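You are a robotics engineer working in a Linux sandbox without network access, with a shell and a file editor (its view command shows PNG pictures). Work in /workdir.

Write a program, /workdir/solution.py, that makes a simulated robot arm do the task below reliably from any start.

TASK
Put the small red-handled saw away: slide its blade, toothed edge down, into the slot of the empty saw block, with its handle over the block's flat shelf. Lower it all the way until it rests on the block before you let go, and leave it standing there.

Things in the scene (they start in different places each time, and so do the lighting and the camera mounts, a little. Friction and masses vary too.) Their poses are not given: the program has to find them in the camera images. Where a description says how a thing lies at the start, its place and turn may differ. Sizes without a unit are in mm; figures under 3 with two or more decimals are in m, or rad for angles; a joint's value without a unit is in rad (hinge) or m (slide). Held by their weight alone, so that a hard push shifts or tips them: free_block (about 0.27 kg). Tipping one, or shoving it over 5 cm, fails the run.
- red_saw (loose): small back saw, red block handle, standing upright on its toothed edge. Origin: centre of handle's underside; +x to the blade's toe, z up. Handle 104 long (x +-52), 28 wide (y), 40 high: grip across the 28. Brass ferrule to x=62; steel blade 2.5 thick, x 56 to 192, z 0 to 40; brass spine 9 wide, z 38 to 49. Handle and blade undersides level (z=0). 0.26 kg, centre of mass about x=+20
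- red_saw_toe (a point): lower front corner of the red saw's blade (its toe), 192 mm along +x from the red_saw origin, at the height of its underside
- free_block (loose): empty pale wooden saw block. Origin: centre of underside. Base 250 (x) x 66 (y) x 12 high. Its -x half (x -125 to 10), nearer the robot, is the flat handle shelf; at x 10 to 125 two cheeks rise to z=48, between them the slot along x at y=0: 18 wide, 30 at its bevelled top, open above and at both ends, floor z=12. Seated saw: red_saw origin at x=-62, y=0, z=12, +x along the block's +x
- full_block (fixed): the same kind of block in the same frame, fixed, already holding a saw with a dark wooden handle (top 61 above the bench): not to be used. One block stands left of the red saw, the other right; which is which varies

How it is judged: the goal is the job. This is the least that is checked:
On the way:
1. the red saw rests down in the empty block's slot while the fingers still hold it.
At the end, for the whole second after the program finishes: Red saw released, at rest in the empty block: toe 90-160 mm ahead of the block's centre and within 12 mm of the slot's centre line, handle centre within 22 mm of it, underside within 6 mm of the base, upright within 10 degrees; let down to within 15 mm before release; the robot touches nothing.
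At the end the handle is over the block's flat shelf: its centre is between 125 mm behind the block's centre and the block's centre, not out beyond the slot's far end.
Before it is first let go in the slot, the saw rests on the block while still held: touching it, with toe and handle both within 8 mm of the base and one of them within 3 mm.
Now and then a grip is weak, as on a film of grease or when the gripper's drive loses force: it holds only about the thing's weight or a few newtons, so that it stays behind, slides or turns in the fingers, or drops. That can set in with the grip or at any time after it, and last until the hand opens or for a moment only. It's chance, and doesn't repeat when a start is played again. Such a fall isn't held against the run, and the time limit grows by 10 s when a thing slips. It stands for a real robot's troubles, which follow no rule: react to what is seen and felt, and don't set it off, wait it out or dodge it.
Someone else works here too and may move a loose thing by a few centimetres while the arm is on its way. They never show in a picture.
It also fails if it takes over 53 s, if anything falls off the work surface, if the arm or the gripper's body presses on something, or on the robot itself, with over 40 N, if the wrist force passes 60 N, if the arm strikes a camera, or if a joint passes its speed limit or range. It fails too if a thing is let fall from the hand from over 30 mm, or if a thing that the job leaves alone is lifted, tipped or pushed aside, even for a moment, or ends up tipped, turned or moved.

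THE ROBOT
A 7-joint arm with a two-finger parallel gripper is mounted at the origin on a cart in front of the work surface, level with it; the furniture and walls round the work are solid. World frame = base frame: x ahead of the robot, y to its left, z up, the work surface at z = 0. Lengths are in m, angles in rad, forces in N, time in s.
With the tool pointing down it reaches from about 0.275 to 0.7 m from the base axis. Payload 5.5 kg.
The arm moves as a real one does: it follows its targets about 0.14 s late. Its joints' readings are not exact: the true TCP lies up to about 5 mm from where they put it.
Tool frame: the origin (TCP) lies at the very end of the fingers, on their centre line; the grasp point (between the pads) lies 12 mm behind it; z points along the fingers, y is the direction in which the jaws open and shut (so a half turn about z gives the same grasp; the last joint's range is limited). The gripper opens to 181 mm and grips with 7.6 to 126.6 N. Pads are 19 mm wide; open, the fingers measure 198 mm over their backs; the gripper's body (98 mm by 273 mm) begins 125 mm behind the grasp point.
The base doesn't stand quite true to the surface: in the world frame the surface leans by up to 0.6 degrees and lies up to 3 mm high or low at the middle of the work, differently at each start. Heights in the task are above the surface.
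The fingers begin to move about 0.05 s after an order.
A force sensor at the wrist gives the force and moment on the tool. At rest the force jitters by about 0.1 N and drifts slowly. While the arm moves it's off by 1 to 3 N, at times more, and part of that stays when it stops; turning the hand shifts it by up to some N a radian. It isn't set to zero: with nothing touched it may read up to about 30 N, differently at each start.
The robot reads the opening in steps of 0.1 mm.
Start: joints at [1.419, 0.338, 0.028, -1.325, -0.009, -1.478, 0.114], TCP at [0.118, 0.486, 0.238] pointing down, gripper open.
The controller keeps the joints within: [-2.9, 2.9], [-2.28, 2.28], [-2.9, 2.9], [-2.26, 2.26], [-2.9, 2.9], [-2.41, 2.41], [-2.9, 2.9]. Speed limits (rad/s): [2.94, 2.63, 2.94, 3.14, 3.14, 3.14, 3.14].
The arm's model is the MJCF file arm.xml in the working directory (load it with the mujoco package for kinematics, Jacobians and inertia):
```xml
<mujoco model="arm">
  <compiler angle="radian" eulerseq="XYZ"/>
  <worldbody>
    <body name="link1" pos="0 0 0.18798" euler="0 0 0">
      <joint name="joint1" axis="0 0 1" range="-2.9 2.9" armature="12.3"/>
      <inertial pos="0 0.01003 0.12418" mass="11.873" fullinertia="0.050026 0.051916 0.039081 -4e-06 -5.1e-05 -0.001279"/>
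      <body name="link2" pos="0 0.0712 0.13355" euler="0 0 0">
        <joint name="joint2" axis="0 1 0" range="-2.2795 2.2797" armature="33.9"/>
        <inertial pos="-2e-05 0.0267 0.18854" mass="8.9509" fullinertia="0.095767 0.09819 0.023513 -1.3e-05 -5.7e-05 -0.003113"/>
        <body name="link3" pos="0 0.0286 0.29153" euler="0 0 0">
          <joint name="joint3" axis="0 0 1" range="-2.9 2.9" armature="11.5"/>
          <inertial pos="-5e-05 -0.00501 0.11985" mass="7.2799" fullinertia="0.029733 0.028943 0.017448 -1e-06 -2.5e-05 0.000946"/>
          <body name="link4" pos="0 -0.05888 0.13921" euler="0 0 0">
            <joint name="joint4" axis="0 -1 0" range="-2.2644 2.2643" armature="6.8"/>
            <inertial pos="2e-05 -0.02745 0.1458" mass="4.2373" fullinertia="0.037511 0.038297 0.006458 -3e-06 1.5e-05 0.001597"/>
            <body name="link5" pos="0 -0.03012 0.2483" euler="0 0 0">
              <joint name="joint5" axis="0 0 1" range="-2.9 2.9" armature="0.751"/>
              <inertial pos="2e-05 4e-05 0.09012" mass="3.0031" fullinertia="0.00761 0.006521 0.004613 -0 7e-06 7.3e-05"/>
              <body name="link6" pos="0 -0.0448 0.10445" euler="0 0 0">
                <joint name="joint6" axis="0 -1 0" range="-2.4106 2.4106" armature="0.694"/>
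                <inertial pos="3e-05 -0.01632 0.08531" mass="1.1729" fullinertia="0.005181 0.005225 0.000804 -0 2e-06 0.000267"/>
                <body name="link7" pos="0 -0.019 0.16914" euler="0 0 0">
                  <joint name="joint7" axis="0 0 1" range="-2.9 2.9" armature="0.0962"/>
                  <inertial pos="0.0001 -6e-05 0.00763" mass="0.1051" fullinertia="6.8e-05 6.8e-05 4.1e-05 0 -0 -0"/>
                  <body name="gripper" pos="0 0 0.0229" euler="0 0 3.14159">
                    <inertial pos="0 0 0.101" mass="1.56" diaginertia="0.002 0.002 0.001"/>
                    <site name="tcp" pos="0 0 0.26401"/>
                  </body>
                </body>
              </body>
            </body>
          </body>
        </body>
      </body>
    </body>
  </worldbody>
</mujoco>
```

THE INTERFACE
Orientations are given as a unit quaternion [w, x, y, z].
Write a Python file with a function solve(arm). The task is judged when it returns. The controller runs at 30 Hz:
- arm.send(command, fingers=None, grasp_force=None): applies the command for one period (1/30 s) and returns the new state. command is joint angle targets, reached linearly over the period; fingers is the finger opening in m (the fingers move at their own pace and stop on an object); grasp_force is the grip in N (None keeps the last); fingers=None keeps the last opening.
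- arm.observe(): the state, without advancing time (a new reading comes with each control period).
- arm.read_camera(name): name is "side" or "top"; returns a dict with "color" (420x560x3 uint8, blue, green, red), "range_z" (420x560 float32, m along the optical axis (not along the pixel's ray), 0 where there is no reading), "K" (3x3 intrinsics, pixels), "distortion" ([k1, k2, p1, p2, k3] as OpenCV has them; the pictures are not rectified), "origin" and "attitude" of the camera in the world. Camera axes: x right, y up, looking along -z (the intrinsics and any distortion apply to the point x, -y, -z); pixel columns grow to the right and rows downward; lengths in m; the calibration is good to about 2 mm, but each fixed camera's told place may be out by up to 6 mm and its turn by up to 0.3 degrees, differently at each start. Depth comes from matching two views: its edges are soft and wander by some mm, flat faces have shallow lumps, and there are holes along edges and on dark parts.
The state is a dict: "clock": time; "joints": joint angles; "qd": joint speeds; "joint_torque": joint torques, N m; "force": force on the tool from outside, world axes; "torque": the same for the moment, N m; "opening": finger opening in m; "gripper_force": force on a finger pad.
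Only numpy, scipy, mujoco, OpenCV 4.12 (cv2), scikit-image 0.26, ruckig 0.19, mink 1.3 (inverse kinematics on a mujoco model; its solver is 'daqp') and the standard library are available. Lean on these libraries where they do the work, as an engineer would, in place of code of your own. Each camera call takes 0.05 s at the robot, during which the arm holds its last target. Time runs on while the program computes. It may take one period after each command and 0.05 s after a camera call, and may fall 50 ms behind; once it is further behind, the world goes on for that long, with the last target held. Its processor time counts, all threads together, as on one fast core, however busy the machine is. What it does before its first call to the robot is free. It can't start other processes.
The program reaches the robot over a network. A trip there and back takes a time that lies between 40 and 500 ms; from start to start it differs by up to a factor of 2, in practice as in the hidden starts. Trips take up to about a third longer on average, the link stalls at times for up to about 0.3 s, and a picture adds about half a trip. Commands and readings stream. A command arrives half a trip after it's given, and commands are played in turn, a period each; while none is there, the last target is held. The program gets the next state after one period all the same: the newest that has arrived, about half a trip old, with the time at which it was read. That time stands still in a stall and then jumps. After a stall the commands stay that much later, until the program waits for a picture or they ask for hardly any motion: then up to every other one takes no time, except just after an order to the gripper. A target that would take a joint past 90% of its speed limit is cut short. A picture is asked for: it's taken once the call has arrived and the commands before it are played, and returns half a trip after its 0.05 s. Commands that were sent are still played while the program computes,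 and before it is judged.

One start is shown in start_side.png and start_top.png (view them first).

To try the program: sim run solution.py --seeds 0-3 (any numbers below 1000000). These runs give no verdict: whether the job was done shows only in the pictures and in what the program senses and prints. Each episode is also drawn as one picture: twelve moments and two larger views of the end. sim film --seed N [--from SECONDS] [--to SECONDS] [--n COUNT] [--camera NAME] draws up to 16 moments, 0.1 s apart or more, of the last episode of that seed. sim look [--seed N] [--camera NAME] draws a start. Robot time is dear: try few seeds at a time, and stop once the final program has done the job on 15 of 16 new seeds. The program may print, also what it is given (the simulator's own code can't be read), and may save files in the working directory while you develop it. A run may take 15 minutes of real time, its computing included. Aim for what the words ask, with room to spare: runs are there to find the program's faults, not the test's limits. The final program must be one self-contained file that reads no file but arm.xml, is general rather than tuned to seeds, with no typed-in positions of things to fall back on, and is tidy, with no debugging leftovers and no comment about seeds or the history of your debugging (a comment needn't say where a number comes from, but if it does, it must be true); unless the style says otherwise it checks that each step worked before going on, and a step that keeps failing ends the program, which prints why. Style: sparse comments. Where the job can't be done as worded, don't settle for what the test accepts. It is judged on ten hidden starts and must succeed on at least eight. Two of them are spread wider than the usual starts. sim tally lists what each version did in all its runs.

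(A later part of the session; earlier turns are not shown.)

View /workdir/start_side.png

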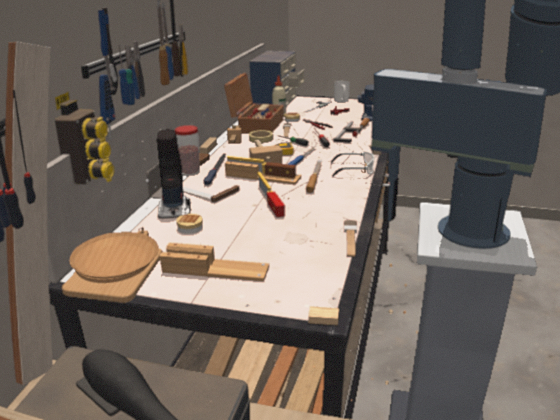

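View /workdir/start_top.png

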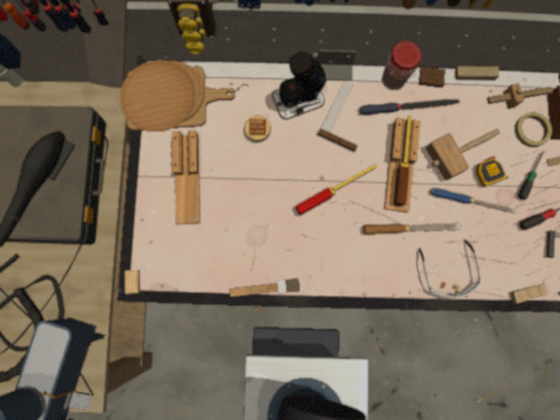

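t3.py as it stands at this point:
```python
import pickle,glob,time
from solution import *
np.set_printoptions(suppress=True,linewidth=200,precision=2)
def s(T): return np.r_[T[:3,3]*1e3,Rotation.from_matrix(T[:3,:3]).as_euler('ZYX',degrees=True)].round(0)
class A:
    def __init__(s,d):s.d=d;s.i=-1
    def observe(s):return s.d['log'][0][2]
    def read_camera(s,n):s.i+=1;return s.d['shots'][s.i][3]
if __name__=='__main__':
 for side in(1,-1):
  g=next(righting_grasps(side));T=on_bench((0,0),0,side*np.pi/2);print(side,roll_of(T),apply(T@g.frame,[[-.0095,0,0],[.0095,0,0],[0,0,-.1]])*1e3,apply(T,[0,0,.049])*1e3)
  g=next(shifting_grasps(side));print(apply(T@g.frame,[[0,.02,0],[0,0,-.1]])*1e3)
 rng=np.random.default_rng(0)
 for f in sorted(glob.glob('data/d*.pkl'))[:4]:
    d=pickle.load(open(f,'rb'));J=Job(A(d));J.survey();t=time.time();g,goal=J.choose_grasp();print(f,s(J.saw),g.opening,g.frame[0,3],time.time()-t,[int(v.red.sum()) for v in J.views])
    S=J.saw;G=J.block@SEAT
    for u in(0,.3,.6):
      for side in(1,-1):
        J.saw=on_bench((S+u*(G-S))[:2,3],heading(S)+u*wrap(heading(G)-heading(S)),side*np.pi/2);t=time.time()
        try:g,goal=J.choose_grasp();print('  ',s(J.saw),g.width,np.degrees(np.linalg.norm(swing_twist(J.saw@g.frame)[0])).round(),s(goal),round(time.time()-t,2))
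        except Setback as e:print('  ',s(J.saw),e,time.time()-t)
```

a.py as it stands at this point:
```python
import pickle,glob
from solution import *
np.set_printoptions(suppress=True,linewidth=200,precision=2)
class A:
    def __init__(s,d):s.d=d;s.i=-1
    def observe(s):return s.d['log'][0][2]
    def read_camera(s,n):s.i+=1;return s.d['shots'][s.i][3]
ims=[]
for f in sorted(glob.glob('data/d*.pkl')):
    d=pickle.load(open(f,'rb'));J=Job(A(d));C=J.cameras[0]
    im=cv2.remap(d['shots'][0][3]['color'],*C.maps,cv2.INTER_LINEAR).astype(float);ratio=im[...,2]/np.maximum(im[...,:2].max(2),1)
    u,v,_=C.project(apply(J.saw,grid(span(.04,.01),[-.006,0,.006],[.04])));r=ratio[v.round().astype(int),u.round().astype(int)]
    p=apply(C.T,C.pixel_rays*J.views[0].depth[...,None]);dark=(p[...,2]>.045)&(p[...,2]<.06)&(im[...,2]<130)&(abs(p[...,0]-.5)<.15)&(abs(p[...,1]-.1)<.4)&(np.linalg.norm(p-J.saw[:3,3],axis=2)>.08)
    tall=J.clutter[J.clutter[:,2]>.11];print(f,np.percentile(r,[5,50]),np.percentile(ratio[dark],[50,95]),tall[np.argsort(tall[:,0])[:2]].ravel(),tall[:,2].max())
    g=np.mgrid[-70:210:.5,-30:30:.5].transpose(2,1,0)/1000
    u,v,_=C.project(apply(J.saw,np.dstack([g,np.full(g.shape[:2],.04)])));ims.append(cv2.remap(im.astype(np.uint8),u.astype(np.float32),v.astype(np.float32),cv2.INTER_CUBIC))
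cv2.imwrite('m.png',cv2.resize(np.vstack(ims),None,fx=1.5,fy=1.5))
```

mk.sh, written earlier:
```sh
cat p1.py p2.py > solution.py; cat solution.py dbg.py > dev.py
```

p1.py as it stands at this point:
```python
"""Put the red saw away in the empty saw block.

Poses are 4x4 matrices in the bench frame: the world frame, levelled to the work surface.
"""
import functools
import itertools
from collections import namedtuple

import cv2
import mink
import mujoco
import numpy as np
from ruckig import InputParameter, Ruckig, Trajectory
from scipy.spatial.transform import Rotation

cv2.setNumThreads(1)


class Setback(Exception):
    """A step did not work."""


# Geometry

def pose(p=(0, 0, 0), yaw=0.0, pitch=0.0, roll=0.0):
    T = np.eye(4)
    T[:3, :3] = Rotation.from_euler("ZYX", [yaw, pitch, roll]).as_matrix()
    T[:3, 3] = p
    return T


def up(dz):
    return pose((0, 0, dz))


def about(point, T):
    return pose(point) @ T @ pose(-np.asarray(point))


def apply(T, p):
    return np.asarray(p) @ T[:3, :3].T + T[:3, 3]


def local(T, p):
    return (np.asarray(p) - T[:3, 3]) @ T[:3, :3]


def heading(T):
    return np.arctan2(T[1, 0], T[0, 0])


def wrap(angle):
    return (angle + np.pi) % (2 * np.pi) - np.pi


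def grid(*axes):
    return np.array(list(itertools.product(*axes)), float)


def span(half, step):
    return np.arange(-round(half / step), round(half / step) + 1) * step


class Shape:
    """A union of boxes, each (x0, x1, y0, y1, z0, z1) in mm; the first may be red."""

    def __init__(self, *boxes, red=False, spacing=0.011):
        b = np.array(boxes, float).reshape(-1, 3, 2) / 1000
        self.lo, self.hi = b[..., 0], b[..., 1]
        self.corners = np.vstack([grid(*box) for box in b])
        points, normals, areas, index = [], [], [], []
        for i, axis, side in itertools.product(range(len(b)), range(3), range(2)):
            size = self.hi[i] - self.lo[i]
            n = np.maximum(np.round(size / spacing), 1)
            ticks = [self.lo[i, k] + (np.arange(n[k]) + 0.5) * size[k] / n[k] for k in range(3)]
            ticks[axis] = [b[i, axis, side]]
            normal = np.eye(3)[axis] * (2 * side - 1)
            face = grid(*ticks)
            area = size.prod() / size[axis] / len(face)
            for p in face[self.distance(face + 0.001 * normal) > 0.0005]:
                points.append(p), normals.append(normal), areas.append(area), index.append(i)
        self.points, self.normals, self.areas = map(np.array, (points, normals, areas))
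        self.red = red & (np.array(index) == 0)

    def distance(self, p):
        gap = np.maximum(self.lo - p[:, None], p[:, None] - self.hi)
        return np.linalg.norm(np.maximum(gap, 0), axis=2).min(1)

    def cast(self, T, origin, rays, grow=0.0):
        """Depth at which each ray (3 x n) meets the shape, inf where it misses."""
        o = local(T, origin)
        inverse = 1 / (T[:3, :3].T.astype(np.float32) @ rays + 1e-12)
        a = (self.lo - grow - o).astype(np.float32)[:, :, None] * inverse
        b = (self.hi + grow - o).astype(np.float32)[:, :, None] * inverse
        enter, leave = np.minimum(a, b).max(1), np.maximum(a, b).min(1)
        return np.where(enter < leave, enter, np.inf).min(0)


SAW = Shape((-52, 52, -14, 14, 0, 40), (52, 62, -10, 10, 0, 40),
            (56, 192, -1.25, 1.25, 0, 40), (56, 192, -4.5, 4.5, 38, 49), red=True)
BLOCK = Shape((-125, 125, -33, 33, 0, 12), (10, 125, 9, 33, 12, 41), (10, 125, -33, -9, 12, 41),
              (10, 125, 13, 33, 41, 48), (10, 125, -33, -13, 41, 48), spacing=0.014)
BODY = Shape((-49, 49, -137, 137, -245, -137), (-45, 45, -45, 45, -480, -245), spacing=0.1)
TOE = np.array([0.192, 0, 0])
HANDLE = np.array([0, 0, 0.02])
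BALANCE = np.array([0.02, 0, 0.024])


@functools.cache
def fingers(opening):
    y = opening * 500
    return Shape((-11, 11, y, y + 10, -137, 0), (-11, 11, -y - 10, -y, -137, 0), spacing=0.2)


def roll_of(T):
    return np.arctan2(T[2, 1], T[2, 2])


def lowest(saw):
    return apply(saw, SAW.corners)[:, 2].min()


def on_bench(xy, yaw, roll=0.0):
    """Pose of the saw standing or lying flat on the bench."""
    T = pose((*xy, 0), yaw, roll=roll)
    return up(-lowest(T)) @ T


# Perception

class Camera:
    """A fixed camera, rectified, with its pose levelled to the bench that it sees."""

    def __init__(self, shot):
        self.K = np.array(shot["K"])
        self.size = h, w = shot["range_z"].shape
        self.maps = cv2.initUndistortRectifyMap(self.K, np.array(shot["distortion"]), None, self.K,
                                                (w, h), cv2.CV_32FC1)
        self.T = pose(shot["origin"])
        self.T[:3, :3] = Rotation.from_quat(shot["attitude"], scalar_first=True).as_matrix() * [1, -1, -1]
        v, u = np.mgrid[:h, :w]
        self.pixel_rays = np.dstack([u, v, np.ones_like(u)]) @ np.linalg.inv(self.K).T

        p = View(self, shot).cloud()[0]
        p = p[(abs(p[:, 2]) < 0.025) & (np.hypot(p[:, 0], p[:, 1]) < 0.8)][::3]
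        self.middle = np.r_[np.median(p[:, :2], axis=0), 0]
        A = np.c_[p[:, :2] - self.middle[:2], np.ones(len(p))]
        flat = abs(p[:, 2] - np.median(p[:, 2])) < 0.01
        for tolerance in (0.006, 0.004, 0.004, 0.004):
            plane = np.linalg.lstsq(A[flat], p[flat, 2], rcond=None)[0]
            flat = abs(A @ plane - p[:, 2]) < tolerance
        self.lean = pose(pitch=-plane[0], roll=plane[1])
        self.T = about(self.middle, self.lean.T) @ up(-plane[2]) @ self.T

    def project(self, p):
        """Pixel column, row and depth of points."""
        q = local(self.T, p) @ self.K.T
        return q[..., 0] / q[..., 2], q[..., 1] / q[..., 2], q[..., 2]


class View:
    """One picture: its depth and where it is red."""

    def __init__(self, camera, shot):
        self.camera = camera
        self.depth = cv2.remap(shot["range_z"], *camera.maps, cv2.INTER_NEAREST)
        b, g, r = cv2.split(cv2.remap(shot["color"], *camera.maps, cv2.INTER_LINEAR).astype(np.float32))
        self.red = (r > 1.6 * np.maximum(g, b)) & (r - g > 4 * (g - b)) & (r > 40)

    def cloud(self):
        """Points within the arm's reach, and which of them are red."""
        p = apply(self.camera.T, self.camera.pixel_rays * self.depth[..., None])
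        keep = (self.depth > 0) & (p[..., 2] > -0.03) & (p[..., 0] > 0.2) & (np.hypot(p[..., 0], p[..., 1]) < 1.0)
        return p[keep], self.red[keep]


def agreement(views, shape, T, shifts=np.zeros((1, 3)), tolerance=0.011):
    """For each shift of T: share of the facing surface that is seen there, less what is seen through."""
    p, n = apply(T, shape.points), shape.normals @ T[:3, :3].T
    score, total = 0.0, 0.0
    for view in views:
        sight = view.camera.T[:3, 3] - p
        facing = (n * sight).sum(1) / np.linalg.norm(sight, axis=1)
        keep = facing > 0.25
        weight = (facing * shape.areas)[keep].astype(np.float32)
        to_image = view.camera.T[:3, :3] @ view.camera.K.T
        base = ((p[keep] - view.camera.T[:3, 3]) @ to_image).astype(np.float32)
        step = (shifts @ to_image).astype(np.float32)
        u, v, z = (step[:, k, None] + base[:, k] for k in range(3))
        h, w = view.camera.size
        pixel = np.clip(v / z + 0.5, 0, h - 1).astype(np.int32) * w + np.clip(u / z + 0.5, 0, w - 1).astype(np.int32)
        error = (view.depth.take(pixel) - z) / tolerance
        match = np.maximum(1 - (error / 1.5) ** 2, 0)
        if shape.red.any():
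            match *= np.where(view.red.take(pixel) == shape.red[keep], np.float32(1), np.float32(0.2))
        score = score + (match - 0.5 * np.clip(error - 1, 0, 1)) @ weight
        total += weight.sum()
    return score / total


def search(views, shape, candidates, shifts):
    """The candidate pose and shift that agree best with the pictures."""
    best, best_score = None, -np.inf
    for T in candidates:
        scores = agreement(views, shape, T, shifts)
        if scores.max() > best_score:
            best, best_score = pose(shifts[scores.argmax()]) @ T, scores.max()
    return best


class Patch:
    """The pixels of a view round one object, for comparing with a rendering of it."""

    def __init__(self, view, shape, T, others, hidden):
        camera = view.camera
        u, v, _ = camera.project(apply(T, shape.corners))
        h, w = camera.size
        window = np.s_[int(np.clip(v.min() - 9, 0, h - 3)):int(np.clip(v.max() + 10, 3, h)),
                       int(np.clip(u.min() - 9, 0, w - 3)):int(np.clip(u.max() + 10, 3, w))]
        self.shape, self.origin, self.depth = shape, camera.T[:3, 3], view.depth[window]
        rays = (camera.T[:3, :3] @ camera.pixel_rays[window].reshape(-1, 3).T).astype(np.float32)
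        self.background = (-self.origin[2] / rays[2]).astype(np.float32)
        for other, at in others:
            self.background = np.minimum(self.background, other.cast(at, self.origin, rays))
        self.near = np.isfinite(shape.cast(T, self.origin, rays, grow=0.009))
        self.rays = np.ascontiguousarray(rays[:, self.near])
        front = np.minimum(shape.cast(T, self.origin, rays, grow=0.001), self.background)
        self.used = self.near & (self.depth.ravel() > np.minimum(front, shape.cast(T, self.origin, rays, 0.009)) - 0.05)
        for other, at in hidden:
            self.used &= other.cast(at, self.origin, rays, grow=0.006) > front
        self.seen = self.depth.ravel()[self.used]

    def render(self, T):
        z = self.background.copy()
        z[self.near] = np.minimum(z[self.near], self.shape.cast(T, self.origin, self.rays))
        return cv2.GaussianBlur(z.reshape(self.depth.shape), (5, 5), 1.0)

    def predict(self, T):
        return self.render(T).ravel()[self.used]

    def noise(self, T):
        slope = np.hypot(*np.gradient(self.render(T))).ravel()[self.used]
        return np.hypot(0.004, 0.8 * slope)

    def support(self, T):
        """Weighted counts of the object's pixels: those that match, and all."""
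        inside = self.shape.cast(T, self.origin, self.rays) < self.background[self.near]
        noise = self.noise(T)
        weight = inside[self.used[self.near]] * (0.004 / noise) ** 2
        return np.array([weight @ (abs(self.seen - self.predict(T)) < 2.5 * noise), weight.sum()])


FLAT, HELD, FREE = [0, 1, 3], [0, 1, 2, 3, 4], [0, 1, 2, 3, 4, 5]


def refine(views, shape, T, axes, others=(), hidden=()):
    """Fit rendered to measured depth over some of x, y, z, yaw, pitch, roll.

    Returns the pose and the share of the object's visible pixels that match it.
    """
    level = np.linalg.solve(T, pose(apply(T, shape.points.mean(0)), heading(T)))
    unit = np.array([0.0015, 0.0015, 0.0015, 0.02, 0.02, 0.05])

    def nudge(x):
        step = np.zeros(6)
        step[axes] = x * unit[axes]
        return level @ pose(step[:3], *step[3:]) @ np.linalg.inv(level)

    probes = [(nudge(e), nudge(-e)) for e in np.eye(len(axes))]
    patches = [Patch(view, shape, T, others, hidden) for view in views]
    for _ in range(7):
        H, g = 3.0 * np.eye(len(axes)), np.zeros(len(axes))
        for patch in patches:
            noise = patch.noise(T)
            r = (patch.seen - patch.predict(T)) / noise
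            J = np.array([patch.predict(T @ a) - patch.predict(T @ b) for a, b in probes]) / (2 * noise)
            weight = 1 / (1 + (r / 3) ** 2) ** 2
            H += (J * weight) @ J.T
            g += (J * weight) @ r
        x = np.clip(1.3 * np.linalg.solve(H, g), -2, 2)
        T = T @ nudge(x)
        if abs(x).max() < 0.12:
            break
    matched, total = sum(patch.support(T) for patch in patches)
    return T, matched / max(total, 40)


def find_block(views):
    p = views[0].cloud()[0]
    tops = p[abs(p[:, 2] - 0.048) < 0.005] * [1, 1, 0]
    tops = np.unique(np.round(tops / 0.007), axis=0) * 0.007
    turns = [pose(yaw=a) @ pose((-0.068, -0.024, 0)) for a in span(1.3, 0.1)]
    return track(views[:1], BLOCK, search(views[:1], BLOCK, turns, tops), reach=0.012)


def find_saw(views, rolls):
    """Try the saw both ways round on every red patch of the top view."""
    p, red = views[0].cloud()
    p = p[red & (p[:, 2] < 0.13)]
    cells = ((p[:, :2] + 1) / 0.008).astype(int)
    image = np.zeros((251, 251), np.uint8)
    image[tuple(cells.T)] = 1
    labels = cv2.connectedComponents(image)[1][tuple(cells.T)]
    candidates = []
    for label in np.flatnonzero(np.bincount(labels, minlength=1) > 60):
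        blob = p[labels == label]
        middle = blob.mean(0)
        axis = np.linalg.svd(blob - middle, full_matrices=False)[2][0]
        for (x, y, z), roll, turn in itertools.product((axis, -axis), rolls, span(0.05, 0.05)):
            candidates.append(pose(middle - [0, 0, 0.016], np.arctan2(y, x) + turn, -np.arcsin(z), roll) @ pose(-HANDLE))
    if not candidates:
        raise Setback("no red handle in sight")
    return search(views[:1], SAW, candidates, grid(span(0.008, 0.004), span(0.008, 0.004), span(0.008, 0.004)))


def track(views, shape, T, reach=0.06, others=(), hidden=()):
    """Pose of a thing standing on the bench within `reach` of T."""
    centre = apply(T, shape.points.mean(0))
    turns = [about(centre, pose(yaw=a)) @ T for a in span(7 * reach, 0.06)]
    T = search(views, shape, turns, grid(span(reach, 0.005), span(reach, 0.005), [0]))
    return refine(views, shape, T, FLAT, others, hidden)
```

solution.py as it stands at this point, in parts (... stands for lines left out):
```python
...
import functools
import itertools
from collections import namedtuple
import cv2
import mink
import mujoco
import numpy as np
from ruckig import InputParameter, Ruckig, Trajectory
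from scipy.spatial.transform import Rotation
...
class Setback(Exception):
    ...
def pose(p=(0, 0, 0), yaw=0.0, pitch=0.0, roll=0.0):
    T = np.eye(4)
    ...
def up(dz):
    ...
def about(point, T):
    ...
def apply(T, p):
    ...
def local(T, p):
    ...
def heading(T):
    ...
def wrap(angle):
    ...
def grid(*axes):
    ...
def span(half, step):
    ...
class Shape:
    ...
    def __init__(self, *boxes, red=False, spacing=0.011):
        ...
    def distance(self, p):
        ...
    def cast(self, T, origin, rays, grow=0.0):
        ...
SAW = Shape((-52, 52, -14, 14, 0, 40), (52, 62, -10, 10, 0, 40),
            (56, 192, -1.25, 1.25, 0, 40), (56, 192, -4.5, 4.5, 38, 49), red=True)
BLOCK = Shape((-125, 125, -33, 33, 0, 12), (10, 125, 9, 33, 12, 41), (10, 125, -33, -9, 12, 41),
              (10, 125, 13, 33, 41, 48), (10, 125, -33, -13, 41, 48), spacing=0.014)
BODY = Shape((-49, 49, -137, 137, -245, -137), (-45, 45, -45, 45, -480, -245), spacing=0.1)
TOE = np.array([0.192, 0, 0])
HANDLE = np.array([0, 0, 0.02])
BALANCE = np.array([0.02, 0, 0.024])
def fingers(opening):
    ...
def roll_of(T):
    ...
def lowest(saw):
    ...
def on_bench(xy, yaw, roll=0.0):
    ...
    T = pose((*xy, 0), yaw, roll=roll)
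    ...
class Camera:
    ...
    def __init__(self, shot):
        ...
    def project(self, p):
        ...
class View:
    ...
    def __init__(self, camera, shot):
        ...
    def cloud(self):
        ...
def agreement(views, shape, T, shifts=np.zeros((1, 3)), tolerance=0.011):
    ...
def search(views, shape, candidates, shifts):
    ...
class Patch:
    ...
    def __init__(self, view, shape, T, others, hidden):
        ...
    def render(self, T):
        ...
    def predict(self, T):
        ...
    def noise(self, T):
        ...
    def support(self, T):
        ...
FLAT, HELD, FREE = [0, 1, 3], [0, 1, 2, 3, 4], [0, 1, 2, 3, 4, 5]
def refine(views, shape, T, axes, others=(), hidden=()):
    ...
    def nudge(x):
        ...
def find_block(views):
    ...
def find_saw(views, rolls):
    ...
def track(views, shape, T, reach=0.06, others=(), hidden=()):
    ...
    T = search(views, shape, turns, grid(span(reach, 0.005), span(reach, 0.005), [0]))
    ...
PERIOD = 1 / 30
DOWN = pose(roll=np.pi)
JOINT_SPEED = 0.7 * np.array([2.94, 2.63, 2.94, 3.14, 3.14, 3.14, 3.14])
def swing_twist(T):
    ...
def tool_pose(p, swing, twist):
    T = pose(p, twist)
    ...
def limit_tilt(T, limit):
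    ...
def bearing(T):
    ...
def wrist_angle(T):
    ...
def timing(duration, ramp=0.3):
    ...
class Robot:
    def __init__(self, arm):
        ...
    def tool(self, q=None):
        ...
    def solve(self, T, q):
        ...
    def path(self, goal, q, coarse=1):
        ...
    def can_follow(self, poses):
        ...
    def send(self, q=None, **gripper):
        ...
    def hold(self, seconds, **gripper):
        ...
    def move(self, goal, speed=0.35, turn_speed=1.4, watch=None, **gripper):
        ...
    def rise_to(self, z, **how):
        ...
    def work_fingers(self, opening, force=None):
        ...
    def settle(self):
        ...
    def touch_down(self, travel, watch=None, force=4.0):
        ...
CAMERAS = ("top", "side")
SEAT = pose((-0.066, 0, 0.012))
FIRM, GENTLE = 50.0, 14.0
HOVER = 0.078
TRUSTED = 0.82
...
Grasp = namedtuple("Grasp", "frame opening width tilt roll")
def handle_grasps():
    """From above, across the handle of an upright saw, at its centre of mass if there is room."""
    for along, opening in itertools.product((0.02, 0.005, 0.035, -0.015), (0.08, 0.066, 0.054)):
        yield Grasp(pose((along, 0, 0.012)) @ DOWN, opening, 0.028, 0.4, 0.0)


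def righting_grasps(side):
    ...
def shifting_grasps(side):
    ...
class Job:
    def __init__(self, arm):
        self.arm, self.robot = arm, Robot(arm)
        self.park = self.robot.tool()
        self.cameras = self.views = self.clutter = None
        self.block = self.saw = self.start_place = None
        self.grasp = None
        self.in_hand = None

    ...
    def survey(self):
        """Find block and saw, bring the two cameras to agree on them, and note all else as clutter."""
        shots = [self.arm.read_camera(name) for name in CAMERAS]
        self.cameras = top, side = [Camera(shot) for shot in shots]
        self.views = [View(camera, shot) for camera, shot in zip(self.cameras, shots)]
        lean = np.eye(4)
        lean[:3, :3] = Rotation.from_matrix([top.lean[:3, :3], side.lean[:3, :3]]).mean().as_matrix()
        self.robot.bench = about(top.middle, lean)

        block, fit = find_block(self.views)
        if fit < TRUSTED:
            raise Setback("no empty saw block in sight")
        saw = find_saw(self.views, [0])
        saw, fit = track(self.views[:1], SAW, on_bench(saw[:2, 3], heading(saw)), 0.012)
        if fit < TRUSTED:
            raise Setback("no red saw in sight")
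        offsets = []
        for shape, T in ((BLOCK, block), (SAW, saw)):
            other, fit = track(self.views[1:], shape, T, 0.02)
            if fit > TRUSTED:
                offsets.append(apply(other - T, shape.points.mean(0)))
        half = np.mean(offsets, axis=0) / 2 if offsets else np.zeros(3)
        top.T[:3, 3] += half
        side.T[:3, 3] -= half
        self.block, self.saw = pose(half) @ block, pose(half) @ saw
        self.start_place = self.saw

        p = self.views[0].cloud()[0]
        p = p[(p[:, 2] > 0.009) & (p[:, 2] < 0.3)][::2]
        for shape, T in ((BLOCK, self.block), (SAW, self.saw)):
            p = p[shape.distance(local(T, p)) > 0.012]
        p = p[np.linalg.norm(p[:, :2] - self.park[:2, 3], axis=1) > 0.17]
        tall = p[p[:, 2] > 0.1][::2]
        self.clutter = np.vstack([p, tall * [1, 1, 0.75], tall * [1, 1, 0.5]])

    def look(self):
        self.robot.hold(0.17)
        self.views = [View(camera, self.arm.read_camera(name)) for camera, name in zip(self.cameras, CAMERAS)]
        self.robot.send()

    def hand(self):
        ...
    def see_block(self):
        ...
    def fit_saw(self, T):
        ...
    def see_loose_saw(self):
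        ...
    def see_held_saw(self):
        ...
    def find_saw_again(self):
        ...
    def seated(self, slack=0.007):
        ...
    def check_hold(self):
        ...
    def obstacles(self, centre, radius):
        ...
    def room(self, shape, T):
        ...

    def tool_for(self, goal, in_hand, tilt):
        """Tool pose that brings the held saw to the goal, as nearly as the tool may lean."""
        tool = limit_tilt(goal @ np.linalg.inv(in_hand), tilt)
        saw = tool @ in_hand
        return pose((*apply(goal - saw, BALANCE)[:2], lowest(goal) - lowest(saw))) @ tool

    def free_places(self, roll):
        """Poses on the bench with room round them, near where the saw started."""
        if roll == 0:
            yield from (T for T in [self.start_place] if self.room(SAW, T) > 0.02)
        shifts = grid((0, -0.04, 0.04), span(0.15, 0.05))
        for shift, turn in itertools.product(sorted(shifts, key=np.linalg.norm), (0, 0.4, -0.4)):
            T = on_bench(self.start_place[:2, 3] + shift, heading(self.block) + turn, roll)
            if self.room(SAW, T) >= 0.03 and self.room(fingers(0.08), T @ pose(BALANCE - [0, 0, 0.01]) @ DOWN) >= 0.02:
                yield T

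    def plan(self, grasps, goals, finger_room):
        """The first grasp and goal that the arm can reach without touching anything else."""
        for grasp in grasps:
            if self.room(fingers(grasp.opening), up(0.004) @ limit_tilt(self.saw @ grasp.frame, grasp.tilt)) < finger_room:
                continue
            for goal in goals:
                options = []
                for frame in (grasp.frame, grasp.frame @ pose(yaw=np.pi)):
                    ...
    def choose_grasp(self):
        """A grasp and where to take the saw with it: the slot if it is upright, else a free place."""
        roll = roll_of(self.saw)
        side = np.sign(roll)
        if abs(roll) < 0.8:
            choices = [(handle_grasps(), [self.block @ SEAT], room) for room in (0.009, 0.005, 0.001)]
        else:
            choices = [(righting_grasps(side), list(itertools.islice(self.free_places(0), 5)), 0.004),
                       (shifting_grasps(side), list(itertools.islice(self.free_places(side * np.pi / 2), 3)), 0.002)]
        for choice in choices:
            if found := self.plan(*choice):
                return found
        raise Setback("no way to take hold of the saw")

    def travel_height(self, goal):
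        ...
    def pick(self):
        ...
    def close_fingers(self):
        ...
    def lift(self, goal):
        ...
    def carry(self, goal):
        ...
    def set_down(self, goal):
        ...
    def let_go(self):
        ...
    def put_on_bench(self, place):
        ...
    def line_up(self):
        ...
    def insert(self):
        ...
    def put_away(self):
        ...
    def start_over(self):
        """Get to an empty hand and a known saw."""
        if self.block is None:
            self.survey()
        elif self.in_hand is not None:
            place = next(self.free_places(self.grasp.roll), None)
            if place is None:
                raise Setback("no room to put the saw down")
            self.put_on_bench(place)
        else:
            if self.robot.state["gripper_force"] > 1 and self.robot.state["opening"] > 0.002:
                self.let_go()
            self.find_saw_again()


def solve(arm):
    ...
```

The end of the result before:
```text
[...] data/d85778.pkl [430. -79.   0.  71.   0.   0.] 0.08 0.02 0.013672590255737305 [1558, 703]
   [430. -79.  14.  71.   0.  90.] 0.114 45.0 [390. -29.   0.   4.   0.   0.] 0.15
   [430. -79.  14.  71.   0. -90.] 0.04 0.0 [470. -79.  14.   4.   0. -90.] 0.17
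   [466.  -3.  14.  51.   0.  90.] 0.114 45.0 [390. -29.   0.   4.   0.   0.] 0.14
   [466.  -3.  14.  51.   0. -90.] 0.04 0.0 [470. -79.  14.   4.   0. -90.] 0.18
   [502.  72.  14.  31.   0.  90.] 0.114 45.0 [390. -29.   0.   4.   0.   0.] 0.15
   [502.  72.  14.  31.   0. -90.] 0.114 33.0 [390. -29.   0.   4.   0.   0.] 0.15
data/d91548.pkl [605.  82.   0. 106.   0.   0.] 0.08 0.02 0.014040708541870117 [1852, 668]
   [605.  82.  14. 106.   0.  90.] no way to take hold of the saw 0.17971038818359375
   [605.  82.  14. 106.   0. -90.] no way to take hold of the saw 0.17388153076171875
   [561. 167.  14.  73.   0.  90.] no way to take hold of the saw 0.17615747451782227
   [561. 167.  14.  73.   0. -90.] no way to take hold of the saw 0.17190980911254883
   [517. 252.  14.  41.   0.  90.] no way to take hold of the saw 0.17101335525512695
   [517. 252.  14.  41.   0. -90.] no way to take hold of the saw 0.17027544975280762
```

```bash
cd /workdir; cat > a.py <<'E'
from t3 import *
ims=[]
for f in ('data/d109011.pkl','data/d91548.pkl'):
    d=pickle.load(open(f,'rb'));J=Job(A(d));J.survey()
    im=np.zeros((800,1200,3),np.uint8)
    def dr(p,c):
        for q in p:cv2.circle(im,(int(600-q[1]*1e3),int(1000-q[0]*1e3)),2,c or (255-int(min(q[2]*2500,255)),200,int(min(q[2]*2500,255))),-1)
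    dr(J.clutter,None);dr(apply(J.saw,SAW.points),(0,0,255));dr(apply(J.block,BLOCK.points),(255,255,255));ims.append(im[:,150:1050])
    print(len(list(J.free_places(0))),len(list(J.free_places(1.57))))
    for g in handle_grasps():print(g.frame[0,3],g.opening,J.room(fingers(g.opening),up(.004)@J.saw@g.frame),J.room(BODY,J.saw@g.frame))
cv2.imwrite('m.png',np.hstack(ims))
E
python a.py
```

View /workdir/m.png

```text
0 0
0.02 0.08 0.006624149661501591 0.03
0.02 0.066 0.006624149661501591 0.03
0.02 0.054 0.007974223104412644 0.03
0.005 0.08 0.006624149661501591 0.03
0.005 0.066 0.006624149661501591 0.03
0.005 0.054 0.00797422310441264 0.03
0.035 0.08 0.008445811201146354 0.03
0.035 0.066 0.0061055875572008644 0.03
0.035 0.054 0.0061055875572008644 0.03
-0.015 0.08 0.014914317861561503 0.03
-0.015 0.066 0.014914317861561503 0.03
-0.015 0.054 0.01556103314875556 0.03
0 0
0.02 0.08 0.026645326785358303 0.03
0.02 0.066 0.024911566817228017 0.03
0.02 0.054 0.024743970134519806 0.03
0.005 0.08 0.01468080909677164 0.03
0.005 0.066 0.011231156553380257 0.03
0.005 0.054 0.010854343566302315 0.03
0.035 0.08 0.03 0.03
0.035 0.066 0.03 0.03
0.035 0.054 0.03 0.03
-0.015 0.08 0.011612813872575897 0.03
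-0.015 0.066 0.006743157111455627 0.03
-0.015 0.054 0.006094921210201715 0.03
```

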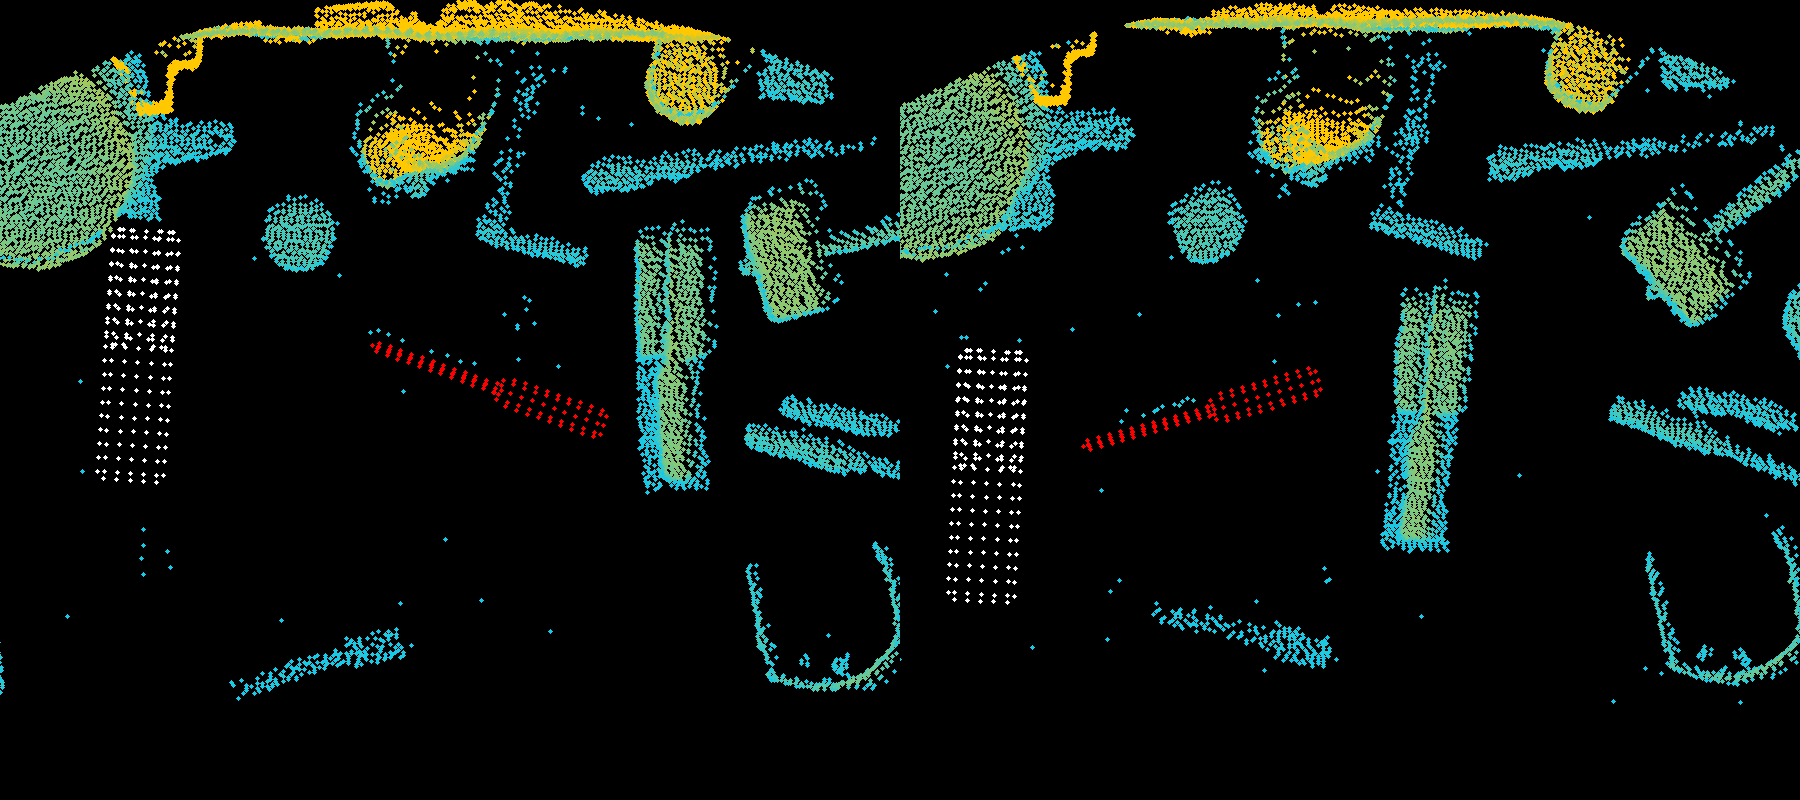

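```bash
cd /workdir; python - <<'E'
s=open('p1.py').read()
s=s.replace("from scipy.spatial.transform","from scipy.spatial import KDTree\nfrom scipy.spatial.transform")
open('p1.py','w').write(s)
s=open('p2.py').read()
a=s.index("        self.start_place = self.saw\n");b=s.index("    def look(self)")
s=s[:a]+'''        self.map_clutter()

    def map_clutter(self):
        p = self.views[0].cloud()[0]
        p = p[(p[:, 2] < 0.3) & (np.linalg.norm(p[:, :2] - self.park[:2, 3], axis=1) > 0.17)]
        self.surface = KDTree(p[abs(p[:, 2]) < 0.006, :2][::5])
        p = p[p[:, 2] > 0.007]
        for shape, T in ((BLOCK, self.block), (SAW, self.saw)):
            p = p[shape.distance(local(T, p)) > 0.018]
        p = p[::2][KDTree(p).query(p[::2], k=[9])[0][:, 0] < 0.008]
        tall = p[p[:, 2] > 0.1][::2]
        self.clutter = np.vstack([p, tall * [1, 1, 0.75], tall * [1, 1, 0.5]])

'''+s[b:]
s=s.replace("self.cameras = self.views = self.clutter = None\n        self.block = self.saw = self.start_place = None\n        self.grasp = None\n        self.in_hand = None","self.cameras = self.views = self.clutter = self.surface = None\n        self.block = self.saw = self.grasp = self.in_hand = None")
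a=s.index("    def free_places");b=s.index("    def plan(")
s=s[:a]+'''    def free_places(self, roll):
        """Poses on the bench with room round them, near the saw and turned about like the block."""
        shifts = sorted(grid(span(0.16, 0.04), span(0.2, 0.04)), key=np.linalg.norm)
        for shift, turn in itertools.product(shifts, (0, 0.4, -0.4)):
            T = on_bench(self.saw[:2, 3] + shift, heading(self.block) + turn, roll)
            if not 0.42 < np.linalg.norm(T[:2, 3]) < 0.6:
                continue
            if self.surface.query(apply(T, [[-0.1, 0, 0], TOE])[:, :2])[0].max() > 0.02:
                continue
            if self.room(SAW, T) >= 0.03 and self.room(fingers(0.08), T @ pose((0.02, 0, 0.012)) @ DOWN) >= 0.02:
                yield T

'''+s[b:]
s=s.replace('''            place = next(self.free_places(self.grasp.roll), None)''','''            self.saw = self.robot.tool() @ self.in_hand
            place = next(self.free_places(self.grasp.roll), None)''')
s=s.replace("(0.02, 0.005, 0.035, -0.015)","(0.02, 0.008, 0.032, -0.005)")
s=s.replace('''list(itertools.islice(self.free_places(0), 5))''','''list(itertools.islice(self.free_places(0), 0, 18, 3))''')
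open('p2.py','w').write(s)
E
sh mk.sh; sed -i 's/\[:4\]:/:/' t3.py; python t3.py
```

```text
1 1.5707963267948963 [[  5.   -24.    17.  ]
 [  5.   -10.49  30.36]
 [  5.   -87.57  94.77]] [  0. -49.  14.]
[[ 20. -40.  12.]
 [ 20. -20. 112.]]
-1 -1.5707963267948963 [[ 5.   10.49 30.36]
 [ 5.   24.   17.  ]
 [ 5.   87.57 94.77]] [ 0. 49. 14.]
[[ 20.   0.  12.]
 [ 20.  20. 112.]]
data/d106652.pkl [426. -88.   0.  20.   0.   0.] 0.08 0.02 0.015404224395751953 [1626, 483]
   [426. -88.  14.  20.   0.  90.] 0.114 45.0 [426. -48.   0.   0.   0.   0.] 0.19
   [426. -88.  14.  20.   0. -90.] 0.04 0.0 [426. -88.  14.  23.   0. -90.] 0.18
   [ 457. -111.   14.   14.    0.   90.] 0.114 45.0 [457. -31.   0.  23.   0.   0.] 0.25
   [ 457. -111.   14.   14.    0.  -90.] 0.114 21.0 [457. -71.   0.  23.   0.   0.] 0.19
   [ 489. -134.   14.    8.    0.   90.] 0.114 45.0 [449. -54.   0.  23.   0.   0.] 0.26
   [ 489. -134.   14.    8.    0.  -90.] 0.114 21.0 [449.  26.   0.  23.   0.   0.] 0.26
data/d109011.pkl [ 592. -104.    0.   71.    0.    0.] 0.08 0.02 0.01595139503479004 [1882, 650]
   [ 592. -104.   14.   71.    0.   90.] 0.04 0.0 [512. -24.  14.  -4.   0.  90.] 0.19
   [ 592. -104.   14.   71.   -0.  -90.] 0.114 21.0 [512. -24.   0.  19.   0.   0.] 0.17
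   [588.  22.  14.  48.   0.  90.] 0.114 21.0 [588.  22.   0.  -4.   0.   0.] 0.12
   [588.  22.  14.  48.   0. -90.] 0.114 33.0 [588.  22.   0.  -4.   0.   0.] 0.14
   [584. 148.  14.  26.   0.  90.] 0.114 45.0 [544. 148.   0.  19.   0.   0.] 0.11
   [584. 148.  14.  26.   0. -90.] 0.114 45.0 [544. 148.   0.  19.   0.   0.] 0.11
data/d85778.pkl [430. -79.   0.  71.   0.   0.] 0.08 0.02 0.013937950134277344 [1558, 703]
   [430. -79.  14.  71.   0.  90.] 0.114 45.0 [430. -79.   0.   4.   0.   0.] 0.08
   [430. -79.  14.  71.   0. -90.] 0.04 0.0 [430. -79.  14.   4.   0. -90.] 0.09
   [466.  -3.  14.  51.   0.  90.] 0.114 45.0 [466.  -3.   0.   4.   0.   0.] 0.05
   [466.  -3.  14.  51.   0. -90.] 0.04 0.0 [466.  -3.  14.   4.   0. -90.] 0.09
   [502.  72.  14.  31.   0.  90.] 0.114 45.0 [502.  72.   0. -18.   0.   0.] 0.09
   [502.  72.  14.  31.   0. -90.] 0.114 45.0 [502.  72.   0. -18.   0.   0.] 0.11
data/d91548.pkl [605.  82.   0. 106.   0.   0.] 0.08 0.02 0.014725446701049805 [1852, 668]
   [605.  82.  14. 106.   0.  90.] 0.04 0.0 [565. 122.  14. -26.   0.  90.] 0.14
   [605.  82.  14. 106.   0. -90.] 0.114 33.0 [525. 122.   0.  -3.   0.   0.] 0.12
   [561. 167.  14.  73.   0.  90.] 0.114 21.0 [521. 127.   0.  -3.   0.   0.] 0.11
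   [561. 167.  14.  73.   0. -90.] 0.114 21.0 [561. 167.   0.  20.   0.   0.] 0.1
   [517. 252.  14.  41.   0.  90.] 0.114 45.0 [437. 252.   0.  -3.   0.   0.] 0.13
   [517. 252.  14.  41.   0. -90.] 0.04 0.0 [477. 252.  14.  -3.   0. -90.] 0.09
data/d95242.pkl [481. 140.   0. -82.   0.   0.] 0.08 0.02 0.014836549758911133 [1867, 728]
   [481. 140.  14. -82.   0.  90.] 0.04 0.0 [481. 140.  14.   2.   0.  90.] 0.09
   [481. 140.  14. -82.   0. -90.] 0.114 33.0 [481. 140.   0.   2.   0.   0.] 0.08
   [485.  60.  14. -57.   0.  90.] 0.114 21.0 [485.  60.   0.   2.   0.   0.] 0.08
   [485.  60.  14. -57.   0. -90.] 0.114 33.0 [485.  60.   0.   2.   0.   0.] 0.07
   [489. -20.  14. -32.   0.  90.] 0.114 45.0 [489. -20.   0.   2.   0.   0.] 0.09
   [489. -20.  14. -32.   0. -90.] 0.114 45.0 [489. -20.   0.   2.   0.   0.] 0.07
data/d96639.pkl [507.   8.   0.  -4.   0.   0.] 0.08 0.02 0.013701915740966797 [1781, 931]
   [507.   8.  14.  -4.   0.  90.] 0.114 45.0 [507.   8.   0.   9.   0.   0.] 0.06
   [507.   8.  14.  -4.   0. -90.] 0.114 45.0 [507.   8.   0.   9.   0.   0.] 0.06
   [501. -52.  14.   0.   0.  90.] 0.114 45.0 [501. -52.   0.   9.   0.   0.] 0.1
   [501. -52.  14.   0.   0. -90.] 0.114 33.0 [461. -12.   0.  32.   0.   0.] 0.11
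   [ 494. -111.   14.    4.    0.   90.] 0.04 0.0 [454. -71.  14.   9.   0.  90.] 0.15
   [ 494. -111.   14.    4.    0.  -90.] 0.114 21.0 [494. -71.   0.   9.   0.   0.] 0.13
```

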